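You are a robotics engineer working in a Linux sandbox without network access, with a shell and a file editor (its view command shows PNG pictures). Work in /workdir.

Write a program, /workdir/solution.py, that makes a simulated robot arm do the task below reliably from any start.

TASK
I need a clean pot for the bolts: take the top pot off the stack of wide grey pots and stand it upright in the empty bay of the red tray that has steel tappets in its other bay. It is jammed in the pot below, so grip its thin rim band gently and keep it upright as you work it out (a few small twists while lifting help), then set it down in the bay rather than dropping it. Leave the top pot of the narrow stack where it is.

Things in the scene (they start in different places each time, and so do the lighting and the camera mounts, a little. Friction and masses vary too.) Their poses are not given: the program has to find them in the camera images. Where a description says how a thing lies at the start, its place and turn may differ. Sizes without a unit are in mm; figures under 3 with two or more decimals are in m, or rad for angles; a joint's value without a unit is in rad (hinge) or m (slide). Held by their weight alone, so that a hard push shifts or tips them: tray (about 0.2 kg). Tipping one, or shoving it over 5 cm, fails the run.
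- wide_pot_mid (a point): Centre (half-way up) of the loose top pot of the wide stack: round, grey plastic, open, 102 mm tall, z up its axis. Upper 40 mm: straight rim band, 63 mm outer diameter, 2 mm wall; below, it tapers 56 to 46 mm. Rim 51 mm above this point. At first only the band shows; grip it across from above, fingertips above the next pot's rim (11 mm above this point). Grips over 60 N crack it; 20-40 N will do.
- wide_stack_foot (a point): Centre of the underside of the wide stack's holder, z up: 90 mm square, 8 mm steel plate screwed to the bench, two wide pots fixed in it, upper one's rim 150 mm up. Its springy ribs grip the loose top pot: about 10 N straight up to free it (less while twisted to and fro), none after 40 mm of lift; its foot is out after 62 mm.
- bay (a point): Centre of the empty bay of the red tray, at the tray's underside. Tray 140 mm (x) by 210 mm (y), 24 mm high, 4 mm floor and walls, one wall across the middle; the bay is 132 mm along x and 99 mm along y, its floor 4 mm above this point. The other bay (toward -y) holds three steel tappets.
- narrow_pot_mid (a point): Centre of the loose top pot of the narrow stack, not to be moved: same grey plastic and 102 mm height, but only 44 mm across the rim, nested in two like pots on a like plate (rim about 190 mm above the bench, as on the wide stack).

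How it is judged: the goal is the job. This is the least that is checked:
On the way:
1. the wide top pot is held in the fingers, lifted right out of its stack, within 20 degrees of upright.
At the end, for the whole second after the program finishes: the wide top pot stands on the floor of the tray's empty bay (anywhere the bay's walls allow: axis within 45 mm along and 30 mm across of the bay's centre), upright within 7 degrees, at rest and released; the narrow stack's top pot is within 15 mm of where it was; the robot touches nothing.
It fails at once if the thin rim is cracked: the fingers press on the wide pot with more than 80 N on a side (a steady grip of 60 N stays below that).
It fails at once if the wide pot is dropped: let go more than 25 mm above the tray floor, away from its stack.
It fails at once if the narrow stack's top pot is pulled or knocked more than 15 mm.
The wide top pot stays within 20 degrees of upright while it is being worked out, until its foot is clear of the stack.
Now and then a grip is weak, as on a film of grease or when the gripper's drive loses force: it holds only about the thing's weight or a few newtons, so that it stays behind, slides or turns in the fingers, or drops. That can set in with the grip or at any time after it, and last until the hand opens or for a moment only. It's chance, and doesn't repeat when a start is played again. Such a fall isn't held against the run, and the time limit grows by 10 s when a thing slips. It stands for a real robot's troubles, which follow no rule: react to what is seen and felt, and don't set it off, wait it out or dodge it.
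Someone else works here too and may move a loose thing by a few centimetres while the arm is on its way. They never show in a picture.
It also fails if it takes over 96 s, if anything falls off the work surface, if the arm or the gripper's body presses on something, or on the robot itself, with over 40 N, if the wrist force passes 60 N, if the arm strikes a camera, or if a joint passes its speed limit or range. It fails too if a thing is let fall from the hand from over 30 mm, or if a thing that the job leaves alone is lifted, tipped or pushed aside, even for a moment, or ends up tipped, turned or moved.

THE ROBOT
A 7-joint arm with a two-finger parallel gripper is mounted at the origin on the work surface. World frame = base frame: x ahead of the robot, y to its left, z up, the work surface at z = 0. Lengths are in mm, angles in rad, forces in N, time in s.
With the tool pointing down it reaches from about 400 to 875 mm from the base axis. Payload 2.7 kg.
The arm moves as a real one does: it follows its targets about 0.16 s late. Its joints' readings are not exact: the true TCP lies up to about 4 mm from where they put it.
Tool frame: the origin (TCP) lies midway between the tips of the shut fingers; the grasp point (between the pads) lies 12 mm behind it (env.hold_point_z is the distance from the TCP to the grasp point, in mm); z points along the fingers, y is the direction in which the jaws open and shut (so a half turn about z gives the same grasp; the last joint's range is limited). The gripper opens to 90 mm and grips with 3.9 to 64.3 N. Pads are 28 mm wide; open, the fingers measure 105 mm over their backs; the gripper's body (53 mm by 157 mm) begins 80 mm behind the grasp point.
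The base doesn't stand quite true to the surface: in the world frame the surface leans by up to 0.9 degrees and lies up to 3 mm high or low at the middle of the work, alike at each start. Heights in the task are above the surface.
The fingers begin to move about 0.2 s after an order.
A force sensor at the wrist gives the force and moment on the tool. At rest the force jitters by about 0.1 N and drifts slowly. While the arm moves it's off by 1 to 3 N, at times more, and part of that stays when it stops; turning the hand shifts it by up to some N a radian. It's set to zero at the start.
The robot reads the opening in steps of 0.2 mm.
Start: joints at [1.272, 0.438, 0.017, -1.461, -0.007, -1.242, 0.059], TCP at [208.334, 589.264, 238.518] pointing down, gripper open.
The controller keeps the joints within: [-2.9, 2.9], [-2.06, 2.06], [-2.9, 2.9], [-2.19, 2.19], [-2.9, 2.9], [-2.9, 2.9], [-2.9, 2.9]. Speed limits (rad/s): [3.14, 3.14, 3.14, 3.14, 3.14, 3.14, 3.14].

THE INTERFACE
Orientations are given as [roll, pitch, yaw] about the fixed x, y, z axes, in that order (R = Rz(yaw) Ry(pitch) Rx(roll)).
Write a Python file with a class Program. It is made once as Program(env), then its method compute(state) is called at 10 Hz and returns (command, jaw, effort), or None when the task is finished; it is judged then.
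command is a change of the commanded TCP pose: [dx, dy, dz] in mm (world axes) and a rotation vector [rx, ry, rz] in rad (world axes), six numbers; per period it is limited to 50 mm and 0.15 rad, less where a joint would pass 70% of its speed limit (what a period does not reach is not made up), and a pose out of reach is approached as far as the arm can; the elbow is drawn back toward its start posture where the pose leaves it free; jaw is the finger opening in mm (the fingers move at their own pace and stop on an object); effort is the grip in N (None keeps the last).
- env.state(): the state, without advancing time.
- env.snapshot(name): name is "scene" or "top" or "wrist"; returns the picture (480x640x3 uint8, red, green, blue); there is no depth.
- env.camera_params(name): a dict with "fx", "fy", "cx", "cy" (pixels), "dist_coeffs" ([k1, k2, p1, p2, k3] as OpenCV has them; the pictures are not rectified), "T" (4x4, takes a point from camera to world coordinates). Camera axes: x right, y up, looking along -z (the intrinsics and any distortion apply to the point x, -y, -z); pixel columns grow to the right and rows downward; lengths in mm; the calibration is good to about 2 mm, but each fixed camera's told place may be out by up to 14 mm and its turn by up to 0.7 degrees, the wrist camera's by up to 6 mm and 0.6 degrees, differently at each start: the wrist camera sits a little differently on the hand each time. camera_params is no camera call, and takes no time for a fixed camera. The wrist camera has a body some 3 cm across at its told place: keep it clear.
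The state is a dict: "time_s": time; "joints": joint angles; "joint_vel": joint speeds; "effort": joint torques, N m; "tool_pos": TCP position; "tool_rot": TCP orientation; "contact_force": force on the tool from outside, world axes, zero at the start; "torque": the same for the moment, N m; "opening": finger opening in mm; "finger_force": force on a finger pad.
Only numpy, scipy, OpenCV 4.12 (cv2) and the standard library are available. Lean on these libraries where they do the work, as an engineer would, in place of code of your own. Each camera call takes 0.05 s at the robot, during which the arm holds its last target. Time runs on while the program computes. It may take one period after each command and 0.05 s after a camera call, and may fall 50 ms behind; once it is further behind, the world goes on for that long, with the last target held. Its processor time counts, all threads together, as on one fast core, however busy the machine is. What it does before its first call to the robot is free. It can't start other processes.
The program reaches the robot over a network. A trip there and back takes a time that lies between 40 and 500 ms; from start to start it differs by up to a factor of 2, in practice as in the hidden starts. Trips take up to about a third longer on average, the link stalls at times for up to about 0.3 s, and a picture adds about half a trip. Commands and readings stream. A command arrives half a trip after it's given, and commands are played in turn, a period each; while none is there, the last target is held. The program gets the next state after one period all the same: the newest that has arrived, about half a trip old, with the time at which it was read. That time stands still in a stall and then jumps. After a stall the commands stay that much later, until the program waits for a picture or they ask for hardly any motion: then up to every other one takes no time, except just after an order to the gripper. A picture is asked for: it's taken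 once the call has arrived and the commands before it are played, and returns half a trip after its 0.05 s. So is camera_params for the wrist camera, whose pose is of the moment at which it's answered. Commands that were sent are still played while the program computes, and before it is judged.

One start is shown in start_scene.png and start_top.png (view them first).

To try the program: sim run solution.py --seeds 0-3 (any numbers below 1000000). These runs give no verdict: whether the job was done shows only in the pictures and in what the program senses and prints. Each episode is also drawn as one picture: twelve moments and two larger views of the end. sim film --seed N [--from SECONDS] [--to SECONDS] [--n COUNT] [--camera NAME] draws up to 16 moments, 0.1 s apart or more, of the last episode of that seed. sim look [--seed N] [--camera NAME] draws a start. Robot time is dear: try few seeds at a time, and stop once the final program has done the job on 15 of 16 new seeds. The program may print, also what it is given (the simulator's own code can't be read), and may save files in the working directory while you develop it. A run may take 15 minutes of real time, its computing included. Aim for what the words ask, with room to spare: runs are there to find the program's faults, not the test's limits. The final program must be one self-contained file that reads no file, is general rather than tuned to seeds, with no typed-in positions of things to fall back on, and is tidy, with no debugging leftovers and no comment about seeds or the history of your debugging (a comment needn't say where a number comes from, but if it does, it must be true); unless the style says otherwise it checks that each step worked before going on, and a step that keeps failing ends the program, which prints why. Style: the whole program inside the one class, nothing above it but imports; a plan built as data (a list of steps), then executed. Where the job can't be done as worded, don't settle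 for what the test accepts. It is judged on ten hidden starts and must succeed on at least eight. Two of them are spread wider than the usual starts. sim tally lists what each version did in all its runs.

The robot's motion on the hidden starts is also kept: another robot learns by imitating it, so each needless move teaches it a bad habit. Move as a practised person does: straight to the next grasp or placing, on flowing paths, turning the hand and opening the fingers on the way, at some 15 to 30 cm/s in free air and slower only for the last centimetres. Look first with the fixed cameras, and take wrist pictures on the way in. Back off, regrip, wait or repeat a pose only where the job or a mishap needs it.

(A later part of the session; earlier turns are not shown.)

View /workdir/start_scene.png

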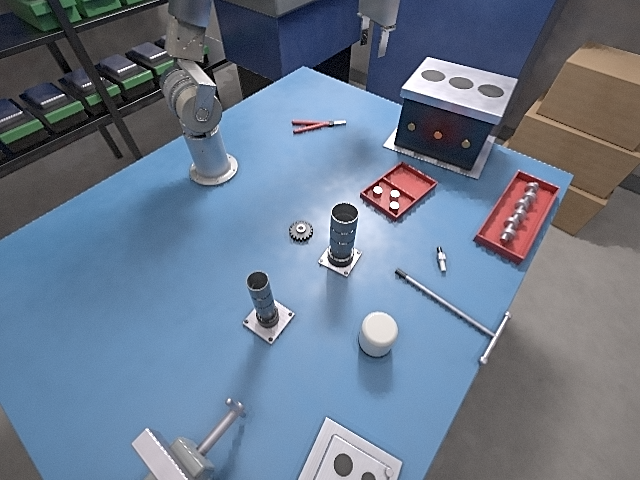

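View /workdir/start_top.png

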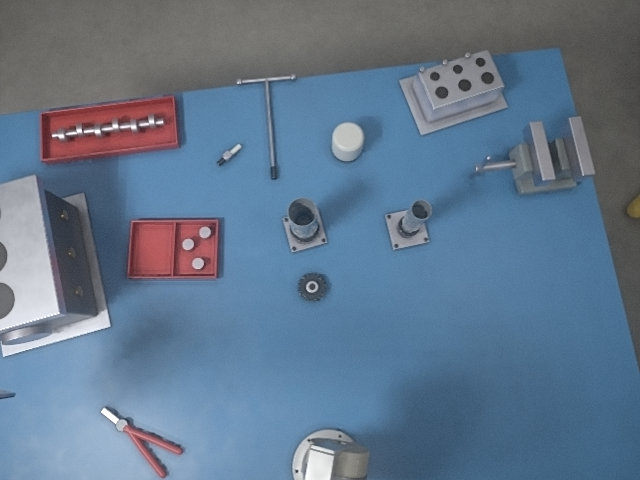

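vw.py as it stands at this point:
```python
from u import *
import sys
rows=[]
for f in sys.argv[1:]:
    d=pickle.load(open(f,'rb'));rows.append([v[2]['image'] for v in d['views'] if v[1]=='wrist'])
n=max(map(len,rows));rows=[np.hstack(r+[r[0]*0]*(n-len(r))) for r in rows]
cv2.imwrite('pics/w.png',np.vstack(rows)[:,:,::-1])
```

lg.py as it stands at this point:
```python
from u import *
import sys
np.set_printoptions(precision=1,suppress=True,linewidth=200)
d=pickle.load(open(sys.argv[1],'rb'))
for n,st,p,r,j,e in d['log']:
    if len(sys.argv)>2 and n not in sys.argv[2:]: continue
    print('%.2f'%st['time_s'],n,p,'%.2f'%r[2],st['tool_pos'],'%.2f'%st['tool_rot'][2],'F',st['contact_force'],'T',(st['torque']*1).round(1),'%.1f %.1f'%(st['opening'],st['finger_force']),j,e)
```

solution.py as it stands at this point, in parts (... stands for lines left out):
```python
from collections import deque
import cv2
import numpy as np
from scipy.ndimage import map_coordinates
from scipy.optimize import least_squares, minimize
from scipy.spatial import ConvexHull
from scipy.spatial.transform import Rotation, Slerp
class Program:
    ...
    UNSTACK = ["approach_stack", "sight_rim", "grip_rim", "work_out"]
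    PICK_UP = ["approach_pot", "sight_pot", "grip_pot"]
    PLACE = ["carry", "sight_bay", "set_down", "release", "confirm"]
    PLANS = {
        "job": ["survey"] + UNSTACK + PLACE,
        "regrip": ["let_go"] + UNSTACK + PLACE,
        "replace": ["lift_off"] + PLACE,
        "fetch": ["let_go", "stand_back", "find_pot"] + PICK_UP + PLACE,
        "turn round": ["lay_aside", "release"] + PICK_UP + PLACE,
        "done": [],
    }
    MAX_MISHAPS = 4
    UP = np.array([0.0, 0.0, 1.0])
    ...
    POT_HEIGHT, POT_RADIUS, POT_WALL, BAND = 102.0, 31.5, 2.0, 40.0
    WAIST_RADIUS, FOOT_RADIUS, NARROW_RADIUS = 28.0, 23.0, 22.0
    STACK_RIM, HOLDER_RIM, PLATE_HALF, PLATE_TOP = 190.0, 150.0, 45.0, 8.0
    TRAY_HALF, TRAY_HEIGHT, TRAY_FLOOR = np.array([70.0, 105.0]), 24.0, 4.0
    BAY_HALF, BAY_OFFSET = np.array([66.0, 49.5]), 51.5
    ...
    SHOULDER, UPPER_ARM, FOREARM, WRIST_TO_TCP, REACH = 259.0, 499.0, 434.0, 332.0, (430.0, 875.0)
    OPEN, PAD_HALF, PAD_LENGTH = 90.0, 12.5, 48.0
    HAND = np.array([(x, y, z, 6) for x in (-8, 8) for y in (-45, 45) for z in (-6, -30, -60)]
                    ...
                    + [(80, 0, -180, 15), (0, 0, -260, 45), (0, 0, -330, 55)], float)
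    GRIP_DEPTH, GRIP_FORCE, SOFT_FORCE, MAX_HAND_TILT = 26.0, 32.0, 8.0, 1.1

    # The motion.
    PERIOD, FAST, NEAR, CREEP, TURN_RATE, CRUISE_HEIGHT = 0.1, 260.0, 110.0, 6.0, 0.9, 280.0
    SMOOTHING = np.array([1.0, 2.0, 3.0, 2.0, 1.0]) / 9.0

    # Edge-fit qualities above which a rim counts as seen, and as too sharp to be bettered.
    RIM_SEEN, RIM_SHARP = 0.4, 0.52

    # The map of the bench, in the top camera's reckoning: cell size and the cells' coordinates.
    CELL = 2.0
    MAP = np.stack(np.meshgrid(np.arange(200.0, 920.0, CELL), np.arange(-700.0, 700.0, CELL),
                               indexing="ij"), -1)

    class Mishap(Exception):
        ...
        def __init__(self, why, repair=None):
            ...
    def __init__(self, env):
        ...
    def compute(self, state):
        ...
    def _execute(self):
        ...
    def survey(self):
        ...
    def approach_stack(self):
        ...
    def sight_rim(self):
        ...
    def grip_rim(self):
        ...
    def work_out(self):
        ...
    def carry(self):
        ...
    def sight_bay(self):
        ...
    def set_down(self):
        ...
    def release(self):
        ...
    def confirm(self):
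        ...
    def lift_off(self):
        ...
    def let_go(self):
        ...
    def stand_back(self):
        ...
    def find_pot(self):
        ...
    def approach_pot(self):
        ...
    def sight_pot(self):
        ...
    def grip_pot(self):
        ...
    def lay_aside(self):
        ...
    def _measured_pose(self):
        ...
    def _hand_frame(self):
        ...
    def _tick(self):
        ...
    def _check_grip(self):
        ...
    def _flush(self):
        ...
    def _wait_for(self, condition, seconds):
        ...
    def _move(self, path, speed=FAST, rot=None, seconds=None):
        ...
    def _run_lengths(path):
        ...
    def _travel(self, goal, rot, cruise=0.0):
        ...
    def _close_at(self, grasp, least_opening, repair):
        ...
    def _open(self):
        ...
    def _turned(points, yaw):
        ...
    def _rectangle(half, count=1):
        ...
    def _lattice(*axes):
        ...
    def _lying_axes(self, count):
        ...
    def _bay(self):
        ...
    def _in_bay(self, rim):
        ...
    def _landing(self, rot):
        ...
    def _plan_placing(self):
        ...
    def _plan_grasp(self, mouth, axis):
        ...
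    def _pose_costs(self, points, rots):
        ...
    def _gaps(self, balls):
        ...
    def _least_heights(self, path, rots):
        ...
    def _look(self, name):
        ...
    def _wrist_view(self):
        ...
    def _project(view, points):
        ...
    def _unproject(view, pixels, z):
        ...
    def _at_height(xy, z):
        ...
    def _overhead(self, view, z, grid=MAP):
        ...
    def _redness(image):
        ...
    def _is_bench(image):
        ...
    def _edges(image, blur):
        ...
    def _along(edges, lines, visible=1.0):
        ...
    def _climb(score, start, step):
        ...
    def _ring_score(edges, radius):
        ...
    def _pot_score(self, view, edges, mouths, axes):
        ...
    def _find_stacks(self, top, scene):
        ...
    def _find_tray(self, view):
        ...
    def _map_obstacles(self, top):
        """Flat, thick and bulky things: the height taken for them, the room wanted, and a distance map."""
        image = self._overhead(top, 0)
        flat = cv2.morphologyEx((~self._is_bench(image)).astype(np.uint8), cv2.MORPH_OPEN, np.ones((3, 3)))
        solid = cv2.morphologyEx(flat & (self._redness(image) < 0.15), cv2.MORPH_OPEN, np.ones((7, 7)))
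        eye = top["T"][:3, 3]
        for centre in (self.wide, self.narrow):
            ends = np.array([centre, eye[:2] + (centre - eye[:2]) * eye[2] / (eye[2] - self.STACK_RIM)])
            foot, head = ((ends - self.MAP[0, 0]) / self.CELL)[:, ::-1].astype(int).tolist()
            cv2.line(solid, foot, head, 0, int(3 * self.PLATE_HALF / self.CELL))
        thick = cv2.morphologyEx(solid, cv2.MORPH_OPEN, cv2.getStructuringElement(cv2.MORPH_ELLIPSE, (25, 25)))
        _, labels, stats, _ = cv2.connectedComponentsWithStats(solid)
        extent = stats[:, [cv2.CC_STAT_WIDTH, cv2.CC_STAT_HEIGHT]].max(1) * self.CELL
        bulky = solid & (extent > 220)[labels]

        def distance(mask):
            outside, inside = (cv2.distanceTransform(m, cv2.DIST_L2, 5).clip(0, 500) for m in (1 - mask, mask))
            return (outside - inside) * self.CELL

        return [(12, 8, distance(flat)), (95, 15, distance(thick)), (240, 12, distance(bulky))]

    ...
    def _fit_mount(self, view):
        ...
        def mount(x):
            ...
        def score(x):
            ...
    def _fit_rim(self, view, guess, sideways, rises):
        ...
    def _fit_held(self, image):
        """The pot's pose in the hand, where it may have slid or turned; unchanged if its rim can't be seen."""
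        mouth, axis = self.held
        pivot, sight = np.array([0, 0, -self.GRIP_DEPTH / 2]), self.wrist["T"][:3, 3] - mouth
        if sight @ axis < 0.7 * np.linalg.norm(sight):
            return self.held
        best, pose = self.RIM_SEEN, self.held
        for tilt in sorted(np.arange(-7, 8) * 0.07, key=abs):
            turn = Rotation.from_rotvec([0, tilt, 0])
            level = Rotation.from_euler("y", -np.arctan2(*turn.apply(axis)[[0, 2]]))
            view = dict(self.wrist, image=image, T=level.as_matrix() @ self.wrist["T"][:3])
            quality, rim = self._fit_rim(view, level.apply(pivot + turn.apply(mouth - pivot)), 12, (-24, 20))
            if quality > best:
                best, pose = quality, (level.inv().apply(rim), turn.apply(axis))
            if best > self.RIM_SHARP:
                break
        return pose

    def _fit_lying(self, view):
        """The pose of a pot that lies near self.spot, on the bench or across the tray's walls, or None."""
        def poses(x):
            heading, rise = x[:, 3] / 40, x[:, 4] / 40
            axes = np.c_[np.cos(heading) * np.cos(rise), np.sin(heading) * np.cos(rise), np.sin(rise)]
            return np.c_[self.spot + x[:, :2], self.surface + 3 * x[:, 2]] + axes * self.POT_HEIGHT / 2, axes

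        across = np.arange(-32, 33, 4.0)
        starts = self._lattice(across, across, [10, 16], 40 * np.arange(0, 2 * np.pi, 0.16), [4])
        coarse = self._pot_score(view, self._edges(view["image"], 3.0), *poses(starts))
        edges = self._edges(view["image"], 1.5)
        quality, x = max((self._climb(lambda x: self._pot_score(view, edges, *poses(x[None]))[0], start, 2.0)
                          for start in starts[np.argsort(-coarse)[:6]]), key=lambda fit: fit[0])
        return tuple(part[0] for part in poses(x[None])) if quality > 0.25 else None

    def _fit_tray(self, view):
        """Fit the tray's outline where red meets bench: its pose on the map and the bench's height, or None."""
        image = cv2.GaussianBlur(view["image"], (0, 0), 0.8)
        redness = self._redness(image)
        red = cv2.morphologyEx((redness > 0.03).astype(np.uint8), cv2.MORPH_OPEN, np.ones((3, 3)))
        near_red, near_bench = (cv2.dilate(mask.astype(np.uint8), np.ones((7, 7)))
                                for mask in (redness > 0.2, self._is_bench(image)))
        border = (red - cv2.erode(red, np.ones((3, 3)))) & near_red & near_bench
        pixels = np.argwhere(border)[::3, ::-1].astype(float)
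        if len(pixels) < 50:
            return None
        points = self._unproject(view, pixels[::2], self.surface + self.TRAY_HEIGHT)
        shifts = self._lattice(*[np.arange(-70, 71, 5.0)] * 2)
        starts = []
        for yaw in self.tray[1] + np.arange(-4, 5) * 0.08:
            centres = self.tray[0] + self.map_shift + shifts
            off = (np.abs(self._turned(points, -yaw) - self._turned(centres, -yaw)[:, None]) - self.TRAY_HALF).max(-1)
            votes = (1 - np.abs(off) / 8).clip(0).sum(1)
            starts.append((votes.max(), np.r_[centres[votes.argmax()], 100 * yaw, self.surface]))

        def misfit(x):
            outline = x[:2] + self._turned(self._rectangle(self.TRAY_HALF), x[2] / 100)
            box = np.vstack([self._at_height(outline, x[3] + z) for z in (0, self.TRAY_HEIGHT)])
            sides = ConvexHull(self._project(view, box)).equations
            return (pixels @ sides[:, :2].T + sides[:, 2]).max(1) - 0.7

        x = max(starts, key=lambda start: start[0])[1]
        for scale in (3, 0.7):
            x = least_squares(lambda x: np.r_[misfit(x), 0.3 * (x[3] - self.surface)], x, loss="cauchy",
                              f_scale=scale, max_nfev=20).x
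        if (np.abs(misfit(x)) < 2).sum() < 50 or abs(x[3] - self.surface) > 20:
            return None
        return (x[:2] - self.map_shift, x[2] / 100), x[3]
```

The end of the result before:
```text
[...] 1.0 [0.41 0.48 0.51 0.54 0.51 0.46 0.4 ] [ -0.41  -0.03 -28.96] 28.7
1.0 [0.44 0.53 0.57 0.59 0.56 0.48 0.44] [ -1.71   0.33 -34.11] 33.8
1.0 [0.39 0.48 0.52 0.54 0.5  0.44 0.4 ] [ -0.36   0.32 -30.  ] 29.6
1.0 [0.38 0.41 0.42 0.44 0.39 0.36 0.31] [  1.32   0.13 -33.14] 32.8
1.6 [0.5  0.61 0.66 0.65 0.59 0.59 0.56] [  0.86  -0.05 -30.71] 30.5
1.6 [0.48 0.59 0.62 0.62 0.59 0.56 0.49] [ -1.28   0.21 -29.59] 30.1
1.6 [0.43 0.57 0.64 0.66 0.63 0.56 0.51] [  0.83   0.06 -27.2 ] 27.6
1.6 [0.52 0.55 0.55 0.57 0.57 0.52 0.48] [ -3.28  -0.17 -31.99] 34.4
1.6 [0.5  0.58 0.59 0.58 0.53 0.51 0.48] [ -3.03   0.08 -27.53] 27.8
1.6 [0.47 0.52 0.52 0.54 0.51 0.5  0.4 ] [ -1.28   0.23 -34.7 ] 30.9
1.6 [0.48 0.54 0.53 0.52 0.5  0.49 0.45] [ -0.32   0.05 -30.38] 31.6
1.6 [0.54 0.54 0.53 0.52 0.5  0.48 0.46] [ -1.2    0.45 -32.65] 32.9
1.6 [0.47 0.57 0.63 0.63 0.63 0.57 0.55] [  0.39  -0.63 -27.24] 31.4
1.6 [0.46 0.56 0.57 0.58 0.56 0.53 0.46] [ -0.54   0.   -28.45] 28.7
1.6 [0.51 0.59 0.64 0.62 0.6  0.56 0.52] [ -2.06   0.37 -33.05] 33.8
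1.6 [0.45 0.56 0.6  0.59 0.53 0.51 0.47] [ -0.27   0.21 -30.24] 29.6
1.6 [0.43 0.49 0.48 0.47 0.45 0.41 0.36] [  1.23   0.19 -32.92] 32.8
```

```bash
cd /workdir; python3 - <<'E'
s=open('solution.py').read()
a=s.index('        best, pose = self.RIM_SEEN, self.held');b=s.index('    def _fit_lying(')
s=s[:a]+'''        fits = [(0.8 * self.RIM_SEEN, self.held)]
        for tilt in (0, -0.25, 0.25):
            turn = Rotation.from_rotvec([0, tilt, 0])
            level = Rotation.from_euler("y", -np.arctan2(*turn.apply(axis)[[0, 2]]))
            view = dict(self.wrist, image=image, T=level.as_matrix() @ self.wrist["T"][:3])
            quality, rim = self._fit_rim(view, level.apply(pivot + turn.apply(mouth - pivot)), 12, (-24, 20))
            fits.append((quality - 0.15 * abs(tilt), (level.inv().apply(rim), turn.apply(axis))))
        return max(fits, key=lambda fit: fit[0])[1]

'''+s[b:]
s=s.replace('''    # Edge-fit qualities above which a rim counts as seen, and as too sharp to be bettered.
    RIM_SEEN, RIM_SHARP = 0.4, 0.52
''','''    # The quality of an edge fit above which a rim counts as seen.
    RIM_SEEN = 0.4
''')
open('solution.py','w').write(s)
E
cat > drop.py <<'E'

_Q=Program
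class Program(_Q):
    nd=0
    def compute(s,st):
        r=super().compute(st)
        if s.stepname=='carry' or s.nd: s.nd+=1
        if r is not None and DROP<=s.nd<DROP+3: r=(r[0],72.,r[2])
        return r
E
(cat solution.py tail.py drop.py; echo DROP=6) > dev.py; sim run dev.py --seeds 3-5
```

```text
seed 3: ran (36.54 s, 1.23 s of it while the program computed)
  peaks (forces smoothed over 0.04 s; joint_speed as a share of its limit): {'wrist_N': 19.66, 'joint_speed': 0.25}
  printed:
    mount [-0.21  1.11  5.32] [-0.04  0.07  0.1 ]
    6.9 sight_rim rim q 0.66 [ 549.59 -402.64  180.22] guess [ 552. -410.  190.]
    placing 0 [-3.14  0.    1.23]
    At carry: the pot slipped out of the fingers; next plan: fetch.
    21.3 sight_pot rim q 0.25 [ 632.51 -143.18   72.92] guess [ 613.59 -172.64   92.22]
    21.3 lying (array([ 639.8 , -137.51,   30.53]), array([0.63, 0.77, 0.12])) spot [ 613.59 -172.64]
    grasp 23 [ 622.31 -158.97   21.83] [3.14 0.9  0.89]
    placing 10 [-3.14 -0.55  1.19]
    placing 10 [-3.14 -0.55  1.19]
    29.7 held (array([ 11.18,  -0.  , -26.46]), array([ 0.52, -0.  , -0.85])) -> (array([  8.1 ,   0.39, -26.87]), array([ 0.52, -0.  , -0.85])) q 0.63
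    tray (array([491.81, 321.85]), np.float64(0.036347688743246266)) -> ((array([493.8 , 325.79]), np.float64(0.048386997512234096)), np.float64(-7.6208015151067325))
    placing 0 [-3.14 -0.55  1.19]
    35.0 confirm rim q 0.74 [490.02 385.79  96.9 ] guess [488.9  384.59  98.38]
    Done after 35.0 s: the pot stands in the bay.
    /workdir/data/run_18474462.pkl
seed 4: stopped at 41.00 s: the arm or the gripper's body pressed on something with over 40 N (gripper body/arm wrist3 on vice_c4) (41.0 s, 1.74 s of it while the program computed)
  peaks (forces smoothed over 0.04 s; joint_speed as a share of its limit): {'wrist_N': 42.11, 'joint_speed': 0.3}
  printed:
    mount [-1.61  1.19 -2.15] [-0.01  0.02  0.16]
    7.1 sight_rim rim q 0.67 [ 538.18 -360.25  181.69] guess [ 524. -350.  190.]
    placing 0 [-3.14  0.    1.23]
    At carry: the pot slipped out of the fingers; next plan: fetch.
    23.3 sight_pot rim q 0.25 [ 731.96 -475.68  108.21] guess [ 682.18 -450.25   93.69]
    23.3 lying (array([ 713.45, -465.41,   26.95]), array([ 0.86, -0.49,  0.15])) spot [ 682.18 -450.25]
    grasp 58 [ 697.55 -456.4    14.  ] [ 3.14 -0.15 -0.52]
    placing 2015 [-3.14 -1.57 -2.22]
    36.8 sight_pot rim q 0.19 [ 430.88 -474.79   92.65] guess [ 392.18 -474.25   93.69]
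    36.8 lying (array([ 435.31, -502.13,   28.45]), array([ 0.86, -0.5 ,  0.09])) spot [ 392.18 -474.25]
    grasp 13 [ 412.17 -488.73   19.4 ] [ 3.14  0.75 -0.52]
seed 5: ran (34.26 s, 1.11 s of it while the program computed)
  peaks (forces smoothed over 0.04 s; joint_speed as a share of its limit): {'wrist_N': 26.39, 'joint_speed': 0.42}
  printed:
    mount [-5.18 -0.17 -0.97] [ 0.17  0.11 -0.39]
    5.5 sight_rim rim q 0.69 [590.53 125.67 180.04] guess [586. 126. 190.]
    placing 0 [-3.14  0.    1.23]
    At sight_bay: the pot slipped out of the fingers; next plan: fetch.
    21.1 sight_pot rim q 0.21 [596.06 -65.85  83.19] guess [574.53 -48.33  92.04]
    21.1 lying (array([591.72, -89.47,  27.4 ]), array([ 0.45, -0.89,  0.11])) spot [574.53 -48.33]
    grasp 8 [580.8  -67.83  16.28] [ 3.14 -0.45  2.04]
    placing 10 [-3.14  1.01  1.74]
    placing 10 [-3.14  1.01  1.74]
    28.8 held (array([-17.42,   0.  , -19.66]), array([-0.85,  0.  , -0.53])) -> (array([-17.42,   0.  , -19.66]), array([-0.85,  0.  , -0.53])) q 0.21
    tray (array([ 466.32, -229.58]), np.float64(-0.13255151306694615)) -> ((array([ 467.91, -235.6 ]), np.float64(-0.11587610147204089)), np.float64(-0.6421353077605755))
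    placing 0 [3.14 1.01 1.74]
    32.7 confirm rim q 0.75 [ 478.83 -186.04  106.78] guess [ 478.4  -184.78  105.36]
    Done after 32.7 s: the pot stands in the bay.
    /workdir/data/run_18472213.pkl
seed 3 drawn, picture: /workdir/pics/film_34_3.png
seed 4 drawn, picture: /workdir/pics/film_34_4.png
seed 5 drawn, picture: /workdir/pics/film_34_5.png
3 run
```

View /workdir/pics/film_34_4.png

```bash
cd /workdir; python3 vw.py data/run_1847*; python3 lg.py data/run_18472213.pkl grip_pot set_down release | awk 'NR%2'
```

View /workdir/pics/w.png

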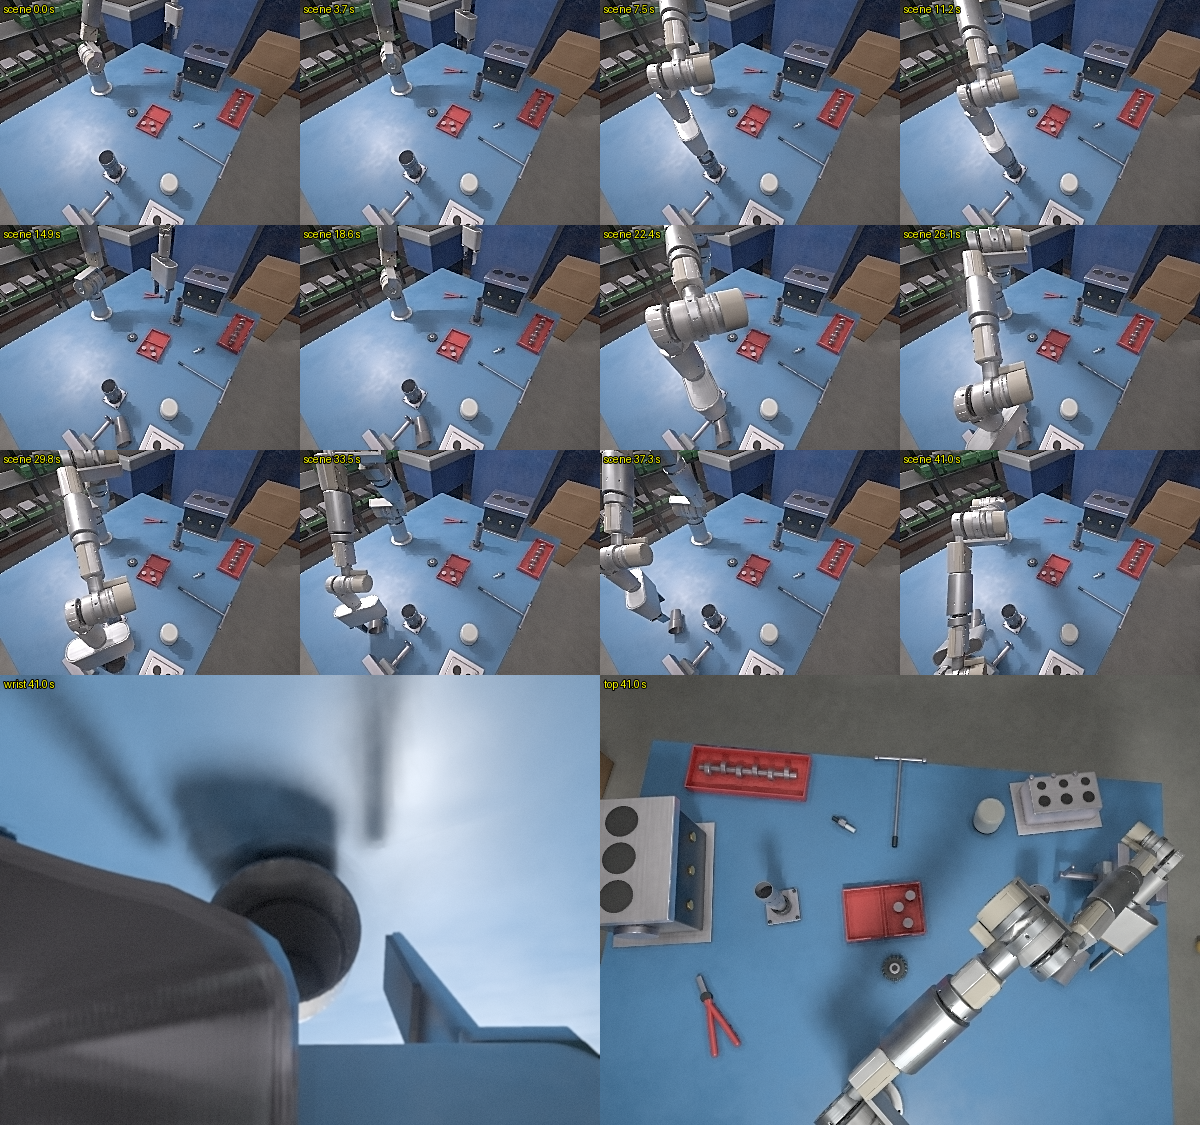

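```text
20.47 grip_pot [574.6 -48.5 149.4] 1.24 [568.8 -43.2 180.6] 1.22 F [0.1 0.3 0.3] T [-0.  0.  0.] 89.5 0.0 90.0 32.0
22.04 grip_pot [575.  -49.9 144.2] 1.32 [574.7 -47.9 151. ] 1.23 F [ 0.6 -0.5  0.2] T [-0. -0.  0.] 89.5 0.0 90.0 32.0
22.23 grip_pot [575.9 -52.5 134.2] 1.47 [574.8 -47.9 151. ] 1.23 F [ 0.4 -0.4  0.2] T [-0. -0.  0.] 89.5 0.0 90.0 32.0
22.43 grip_pot [576.8 -55.3 123.7] 1.62 [575.1 -48.5 150.5] 1.24 F [0.4 0.2 0.7] T [-0. -0.  0.] 89.5 0.0 90.0 32.0
22.62 grip_pot [577.7 -58.1 113.2] 1.78 [575.9 -50.5 146.3] 1.30 F [-0.5 -0.1  0.7] T [-0.  0.  0.] 89.5 0.0 90.0 32.0
22.82 grip_pot [578.6 -61.  102.1] 1.94 [572.5 -53.1 134. ] 1.43 F [-0.9 -1.   0.1] T [-0.2  0.   0. ] 89.5 0.0 90.0 32.0
23.03 grip_pot [579.9 -64.9  86.1] 2.03 [573.2 -56.1 124.4] 1.57 F [-0.  -1.9  0.6] T [-0.3 -0.   0. ] 89.5 0.0 81.0 32.0
23.23 grip_pot [580.7 -67.5  64.1] 2.04 [574.  -58.6 114.3] 1.73 F [-1.6 -3.   0.7] T [-0.4 -0.   0.1] 89.5 0.0 81.0 32.0
23.44 grip_pot [580.8 -67.8  40.3] 2.04 [575.2 -61.6 102.9] 1.89 F [ 0.4 -3.9 -0. ] T [-0.5 -0.1  0.1] 89.5 0.0 81.0 32.0
23.61 grip_pot [580.8 -67.8  21.6] 2.04 [576.7 -64.1  91.4] 1.99 F [-2.1 -4.6 -0.5] T [-0.6 -0.1  0.1] 89.5 0.0 81.0 32.0
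23.82 grip_pot [580.8 -67.8  16.3] 2.04 [576.9 -65.8  72.3] 2.03 F [-0.7 -3.5 -0.5] T [-0.6 -0.1  0.2] 81.6 0.0 81.0 32.0
24.04 grip_pot [580.8 -67.8  16.6] 2.04 [582.5 -66.9  49.5] 2.04 F [-0.5 -4.1  1.4] T [-0.6 -0.1  0.1] 81.0 0.0 0.0 32.0
24.24 grip_pot [580.8 -67.8  17.2] 2.04 [583.  -67.   28.8] 2.04 F [-0.8 -3.3 -0.1] T [-0.6 -0.1  0.1] 81.0 0.0 0.0 32.0
24.43 grip_pot [580.8 -67.8  17.3] 2.04 [581.7 -66.6  19. ] 2.04 F [-0.3 -3.2  0.1] T [-0.6 -0.1  0.1] 81.0 0.0 0.0 32.0
24.63 grip_pot [580.8 -67.8  17.3] 2.04 [581.8 -66.5  17.9] 2.04 F [-0.4 -3.7 -0. ] T [-0.6 -0.1  0.1] 76.2 0.0 0.0 32.0
24.84 grip_pot [580.8 -67.8  18.5] 2.04 [581.3 -68.2  17.7] 2.04 F [ 0.1 -3.8  1.4] T [-0.4 -0.1  0.1] 62.5 32.0 0.0 32.0
24.97 grip_pot [580.8 -67.8  29.6] 2.04 [581.2 -68.2  17.7] 2.04 F [ 0.6 -4.1  2.8] T [-0.4 -0.1  0.1] 62.5 32.0 0.0 32.0
25.23 grip_pot [580.8 -67.8  50.7] 2.04 [581.1 -68.   17.6] 2.04 F [ 0.7 -5.   4.1] T [-0.3 -0.   0.1] 62.5 32.0 0.0 32.0
25.41 grip_pot [580.8 -67.8  72.9] 2.04 [581.1 -68.   17.6] 2.04 F [ 0.8 -4.7  5.1] T [-0.3 -0.   0.1] 62.5 32.0 0.0 32.0
28.13 set_down [ 479.  -186.6  139.6] 1.74 [ 493.  -169.8  140.8] 1.74 F [-1.6  2.5 -3.9] T [ 1.1  0.1 -0.2] 62.5 32.0 0.0 32.0
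29.05 set_down [ 479.3 -189.2  128.2] 1.74 [ 479.1 -185.9  141.8] 1.74 F [-1.9  2.7 -4.6] T [ 1.1  0.1 -0.2] 62.5 32.0 0.0 8.0
29.24 set_down [ 479.6 -191.8  105.9] 1.74 [ 479.1 -185.9  141.8] 1.74 F [-1.8  2.8 -4.7] T [ 1.1  0.1 -0.2] 62.5 32.0 0.0 8.0
29.47 set_down [ 479.6 -192.2   87.1] 1.74 [ 479.4 -185.8  140.6] 1.74 F [-1.5  2.5 -5.2] T [ 1.1  0.1 -0.2] 62.6 7.9 0.0 8.0
29.63 set_down [ 479.6 -192.2   81.7] 1.74 [ 480.5 -185.6  133.7] 1.74 F [-1.7  2.6 -4.5] T [ 1.1  0.1 -0.2] 62.6 8.0 0.0 8.0
29.86 set_down [ 479.6 -192.2   81.4] 1.74 [ 480.4 -189.3  111.9] 1.74 F [-1.8  2.1 -5. ] T [ 1.1  0.1 -0.2] 62.6 8.0 0.0 8.0
30.03 set_down [ 479.6 -192.2   80.5] 1.74 [ 479.8 -191.4   94. ] 1.74 F [-1.5  1.8 -5.1] T [ 1.2  0.1 -0.2] 62.6 8.0 0.0 8.0
30.25 release [ 479.6 -192.2   79.4] 1.74 [ 479.6 -192.5   84.7] 1.74 F [-0.9  2.5  0.8] T [ 0.3 -0.2 -0.1] 62.6 8.0 90.0 8.0
30.47 release [ 479.6 -192.2   78.8] 1.74 [ 479.6 -193.2   84.4] 1.74 F [-1.5  2.6  2.6] T [-0.1 -0.1 -0.2] 62.6 8.0 90.0 8.0
30.65 release [ 479.6 -192.2   78.7] 1.74 [ 479.6 -193.5   84.3] 1.73 F [-1.   2.2  3.8] T [-0.3 -0.2 -0.1] 62.6 8.0 90.0 8.0
30.84 release [ 479.6 -192.2   78.7] 1.74 [ 479.6 -194.    83.9] 1.73 F [-0.2  1.5  5.7] T [-0.7 -0.4  0. ] 62.6 8.0 90.0 8.0
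31.02 release [ 479.6 -192.2   85.4] 1.74 [ 480.  -193.2   81.5] 1.73 F [-1.   2.5 -4.3] T [ 1.   0.  -0.2] 73.7 0.0 90.0 8.0
31.27 release [ 479.6 -192.2  108.7] 1.74 [ 479.9 -193.3   81.2] 1.74 F [-1.5  2.7 -4.3] T [ 1.   0.1 -0.1] 89.4 0.0 90.0 8.0
```

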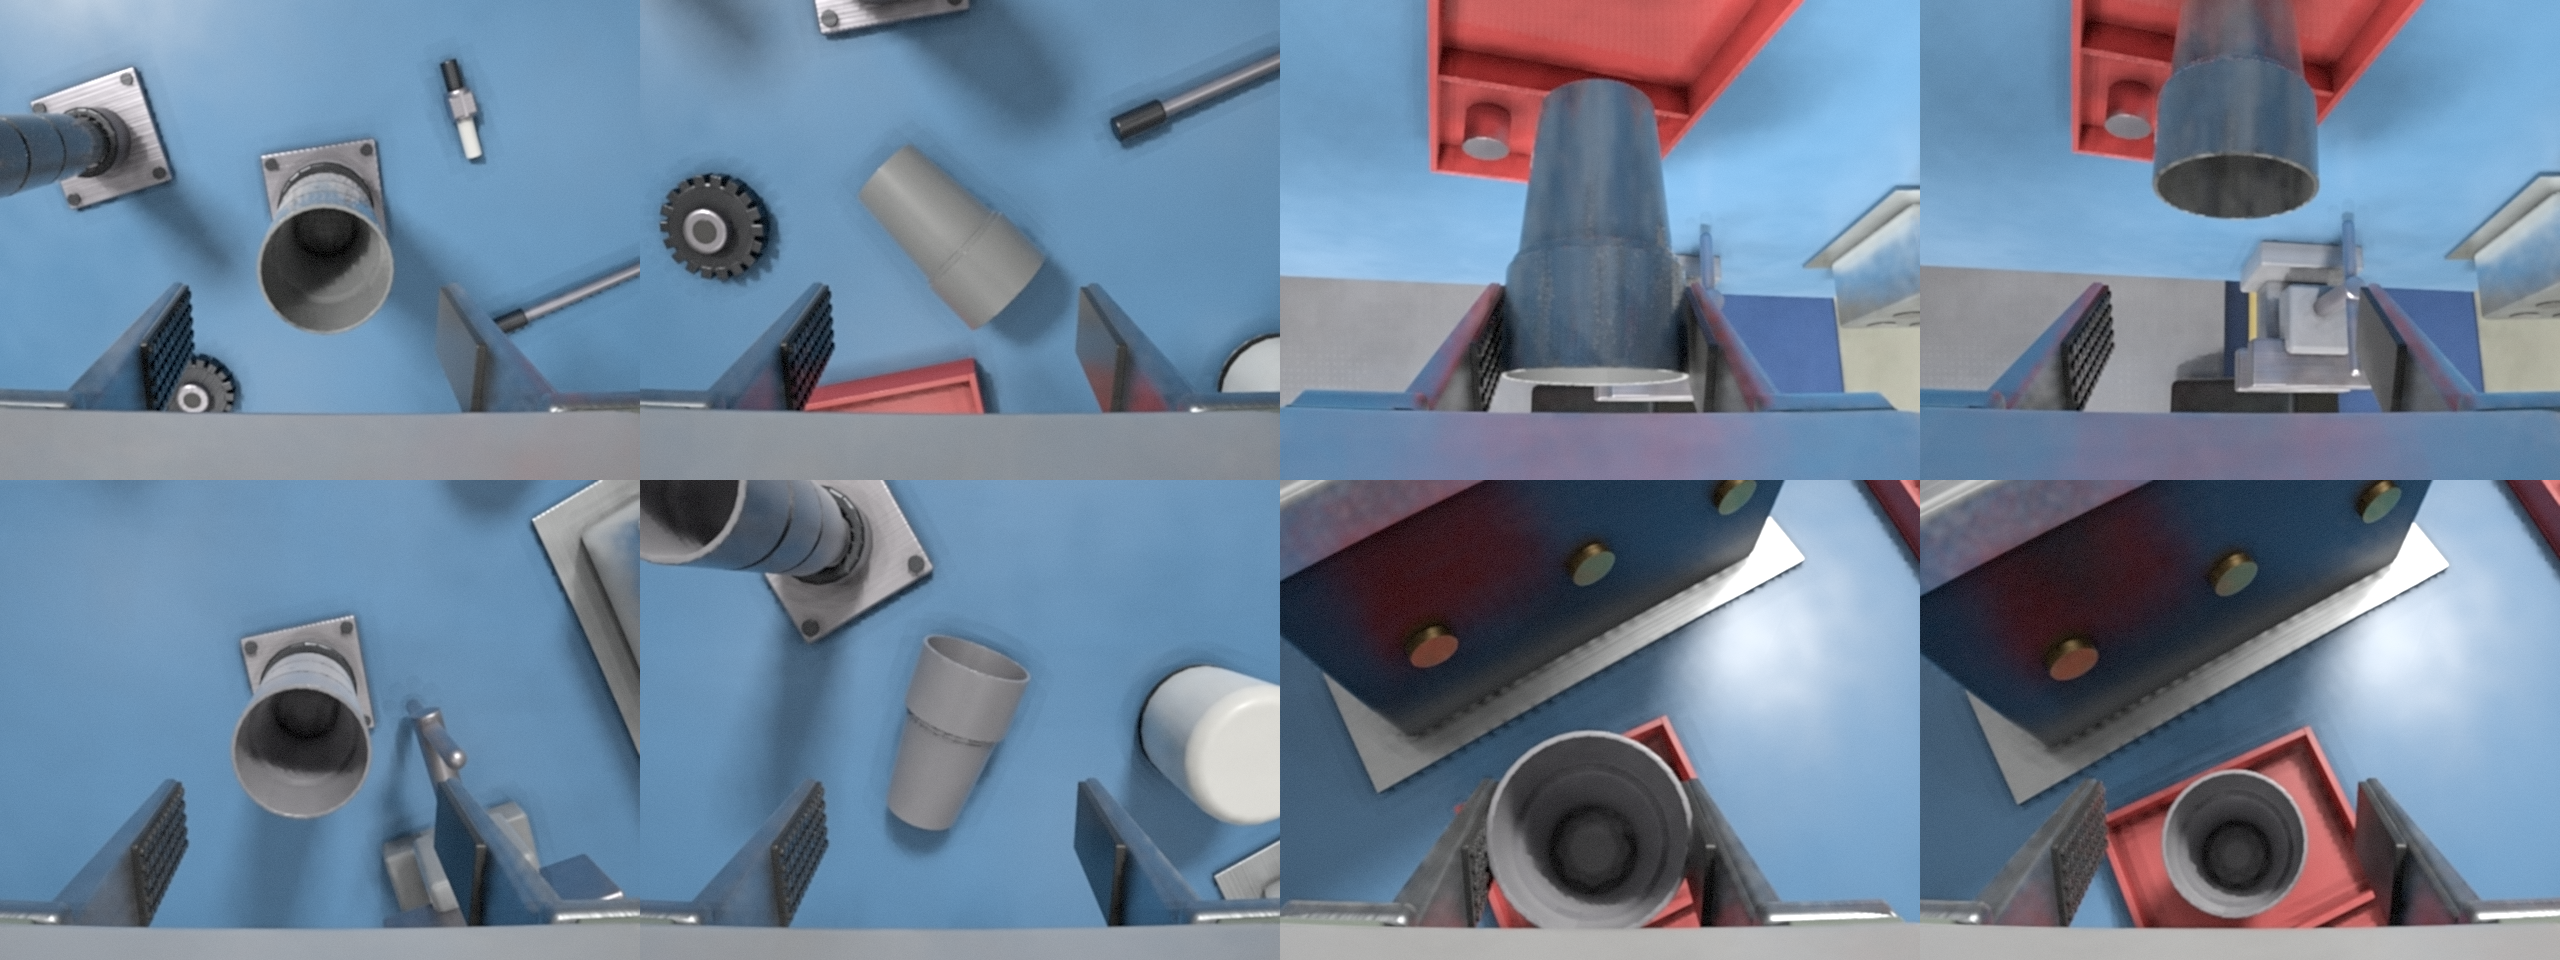

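```bash
cd /workdir; python3 - <<'E'
s=open('solution.py').read()
a=s.index('        solid = cv2.morphologyEx(flat &');b=s.index('        def distance(mask)')
s=s[:a]+'''        solid = flat & (self._redness(image) < 0.15)
        solid[(np.abs(self._turned(self.MAP - self.tray[0], -self.tray[1])) < self.TRAY_HALF + 15).all(2)] = 0
        eye = top["T"][:3, 3]
        for centre in (self.wide, self.narrow):
            ends = np.array([centre, eye[:2] + (centre - eye[:2]) * eye[2] / (eye[2] - self.STACK_RIM)])
            foot, head = ((ends - self.MAP[0, 0]) / self.CELL)[:, ::-1].astype(int).tolist()
            cv2.line(solid, foot, head, 0, int(3 * self.PLATE_HALF / self.CELL))
        # Polished faces mirror the bench and break a fixture into pieces, which are joined up again.
        solid = cv2.morphologyEx(solid, cv2.MORPH_OPEN, np.ones((3, 3)))
        solid = cv2.morphologyEx(solid, cv2.MORPH_CLOSE, np.ones((15, 15)))
        solid = cv2.morphologyEx(solid, cv2.MORPH_OPEN, np.ones((6, 6)))
        thick = cv2.morphologyEx(solid, cv2.MORPH_OPEN, cv2.getStructuringElement(cv2.MORPH_ELLIPSE, (31, 31)))
        _, labels, stats, _ = cv2.connectedComponentsWithStats(solid)
        extent = stats[:, [cv2.CC_STAT_WIDTH, cv2.CC_STAT_HEIGHT]].max(1) * self.CELL
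        bulky = solid & (extent > 160)[labels]

'''+s[b:]
s=s.replace("np.ones((6, 6))","np.ones((7, 7))")
open('solution.py','w').write(s)
E
python3 t1.py | cut -c1-20,100-
```

View /workdir/pics/z.png

```text
17602809 dM [ 0.   -ray [-0.33 -0.96] -2.8 bad 0 cost 0 yaw 1.23 t 0.22 0.15 0.09 0.00
17603800 dM [-0.15  ray [-0.3  -0.96] -3.1 bad 0 cost 0 yaw 1.23 t 0.20 0.15 0.06 0.00
17609662 dM [ 0.42 -ray [-0.33 -0.98] -3.2 bad 0 cost 0 yaw 1.23 t 0.20 0.15 0.06 0.00
17788441 dM [ 0.47 -ray [-0.05 -0.16] -0.5 bad 0 cost 0 yaw 1.23 t 0.20 0.15 0.09 0.00
17789632 dM [0.26 0. [-0.04 -0.16] -0.6 bad 0 cost 0 yaw 1.23 t 0.21 0.15 0.08 0.00
17792093 dM [-0.21 -ray [-0.06 -0.15] -0.4 bad 0 cost 0 yaw 1.23 t 0.20 0.15 0.08 0.00
17793642 dM [-0.08 -ray [-0.06 -0.16] -0.5 bad 0 cost 0 yaw 1.23 t 0.20 0.14 0.06 0.00
17811723 dM [ 0.02 -ray [-0.07 -0.16] -0.5 bad 0 cost 0 yaw 1.23 t 0.21 0.15 0.07 0.00
17814929 dM [-0.22  ray [ 0.01 -0.17] -0.5 bad 0 cost 0 yaw 1.23 t 0.21 0.15 0.08 0.00
17817138 dM [-0.31 -ray [-0.07 -0.15] -0.5 bad 0 cost 0 yaw 1.23 t 0.20 0.15 0.06 0.00
17818443 dM [-0.3   ray [-0.08 -0.13] -0.2 bad 0 cost 0 yaw 1.23 t 0.21 0.15 0.08 0.00
17837976 dM [ 0.07  ray [-0.04 -0.16] -0.4 bad 0 cost 0 yaw 1.23 t 0.21 0.15 0.08 0.00
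17840247 dM [-0.08  ray [-0.05 -0.15] -0.3 bad 0 cost 0 yaw 1.23 t 0.21 0.15 0.08 0.00
```

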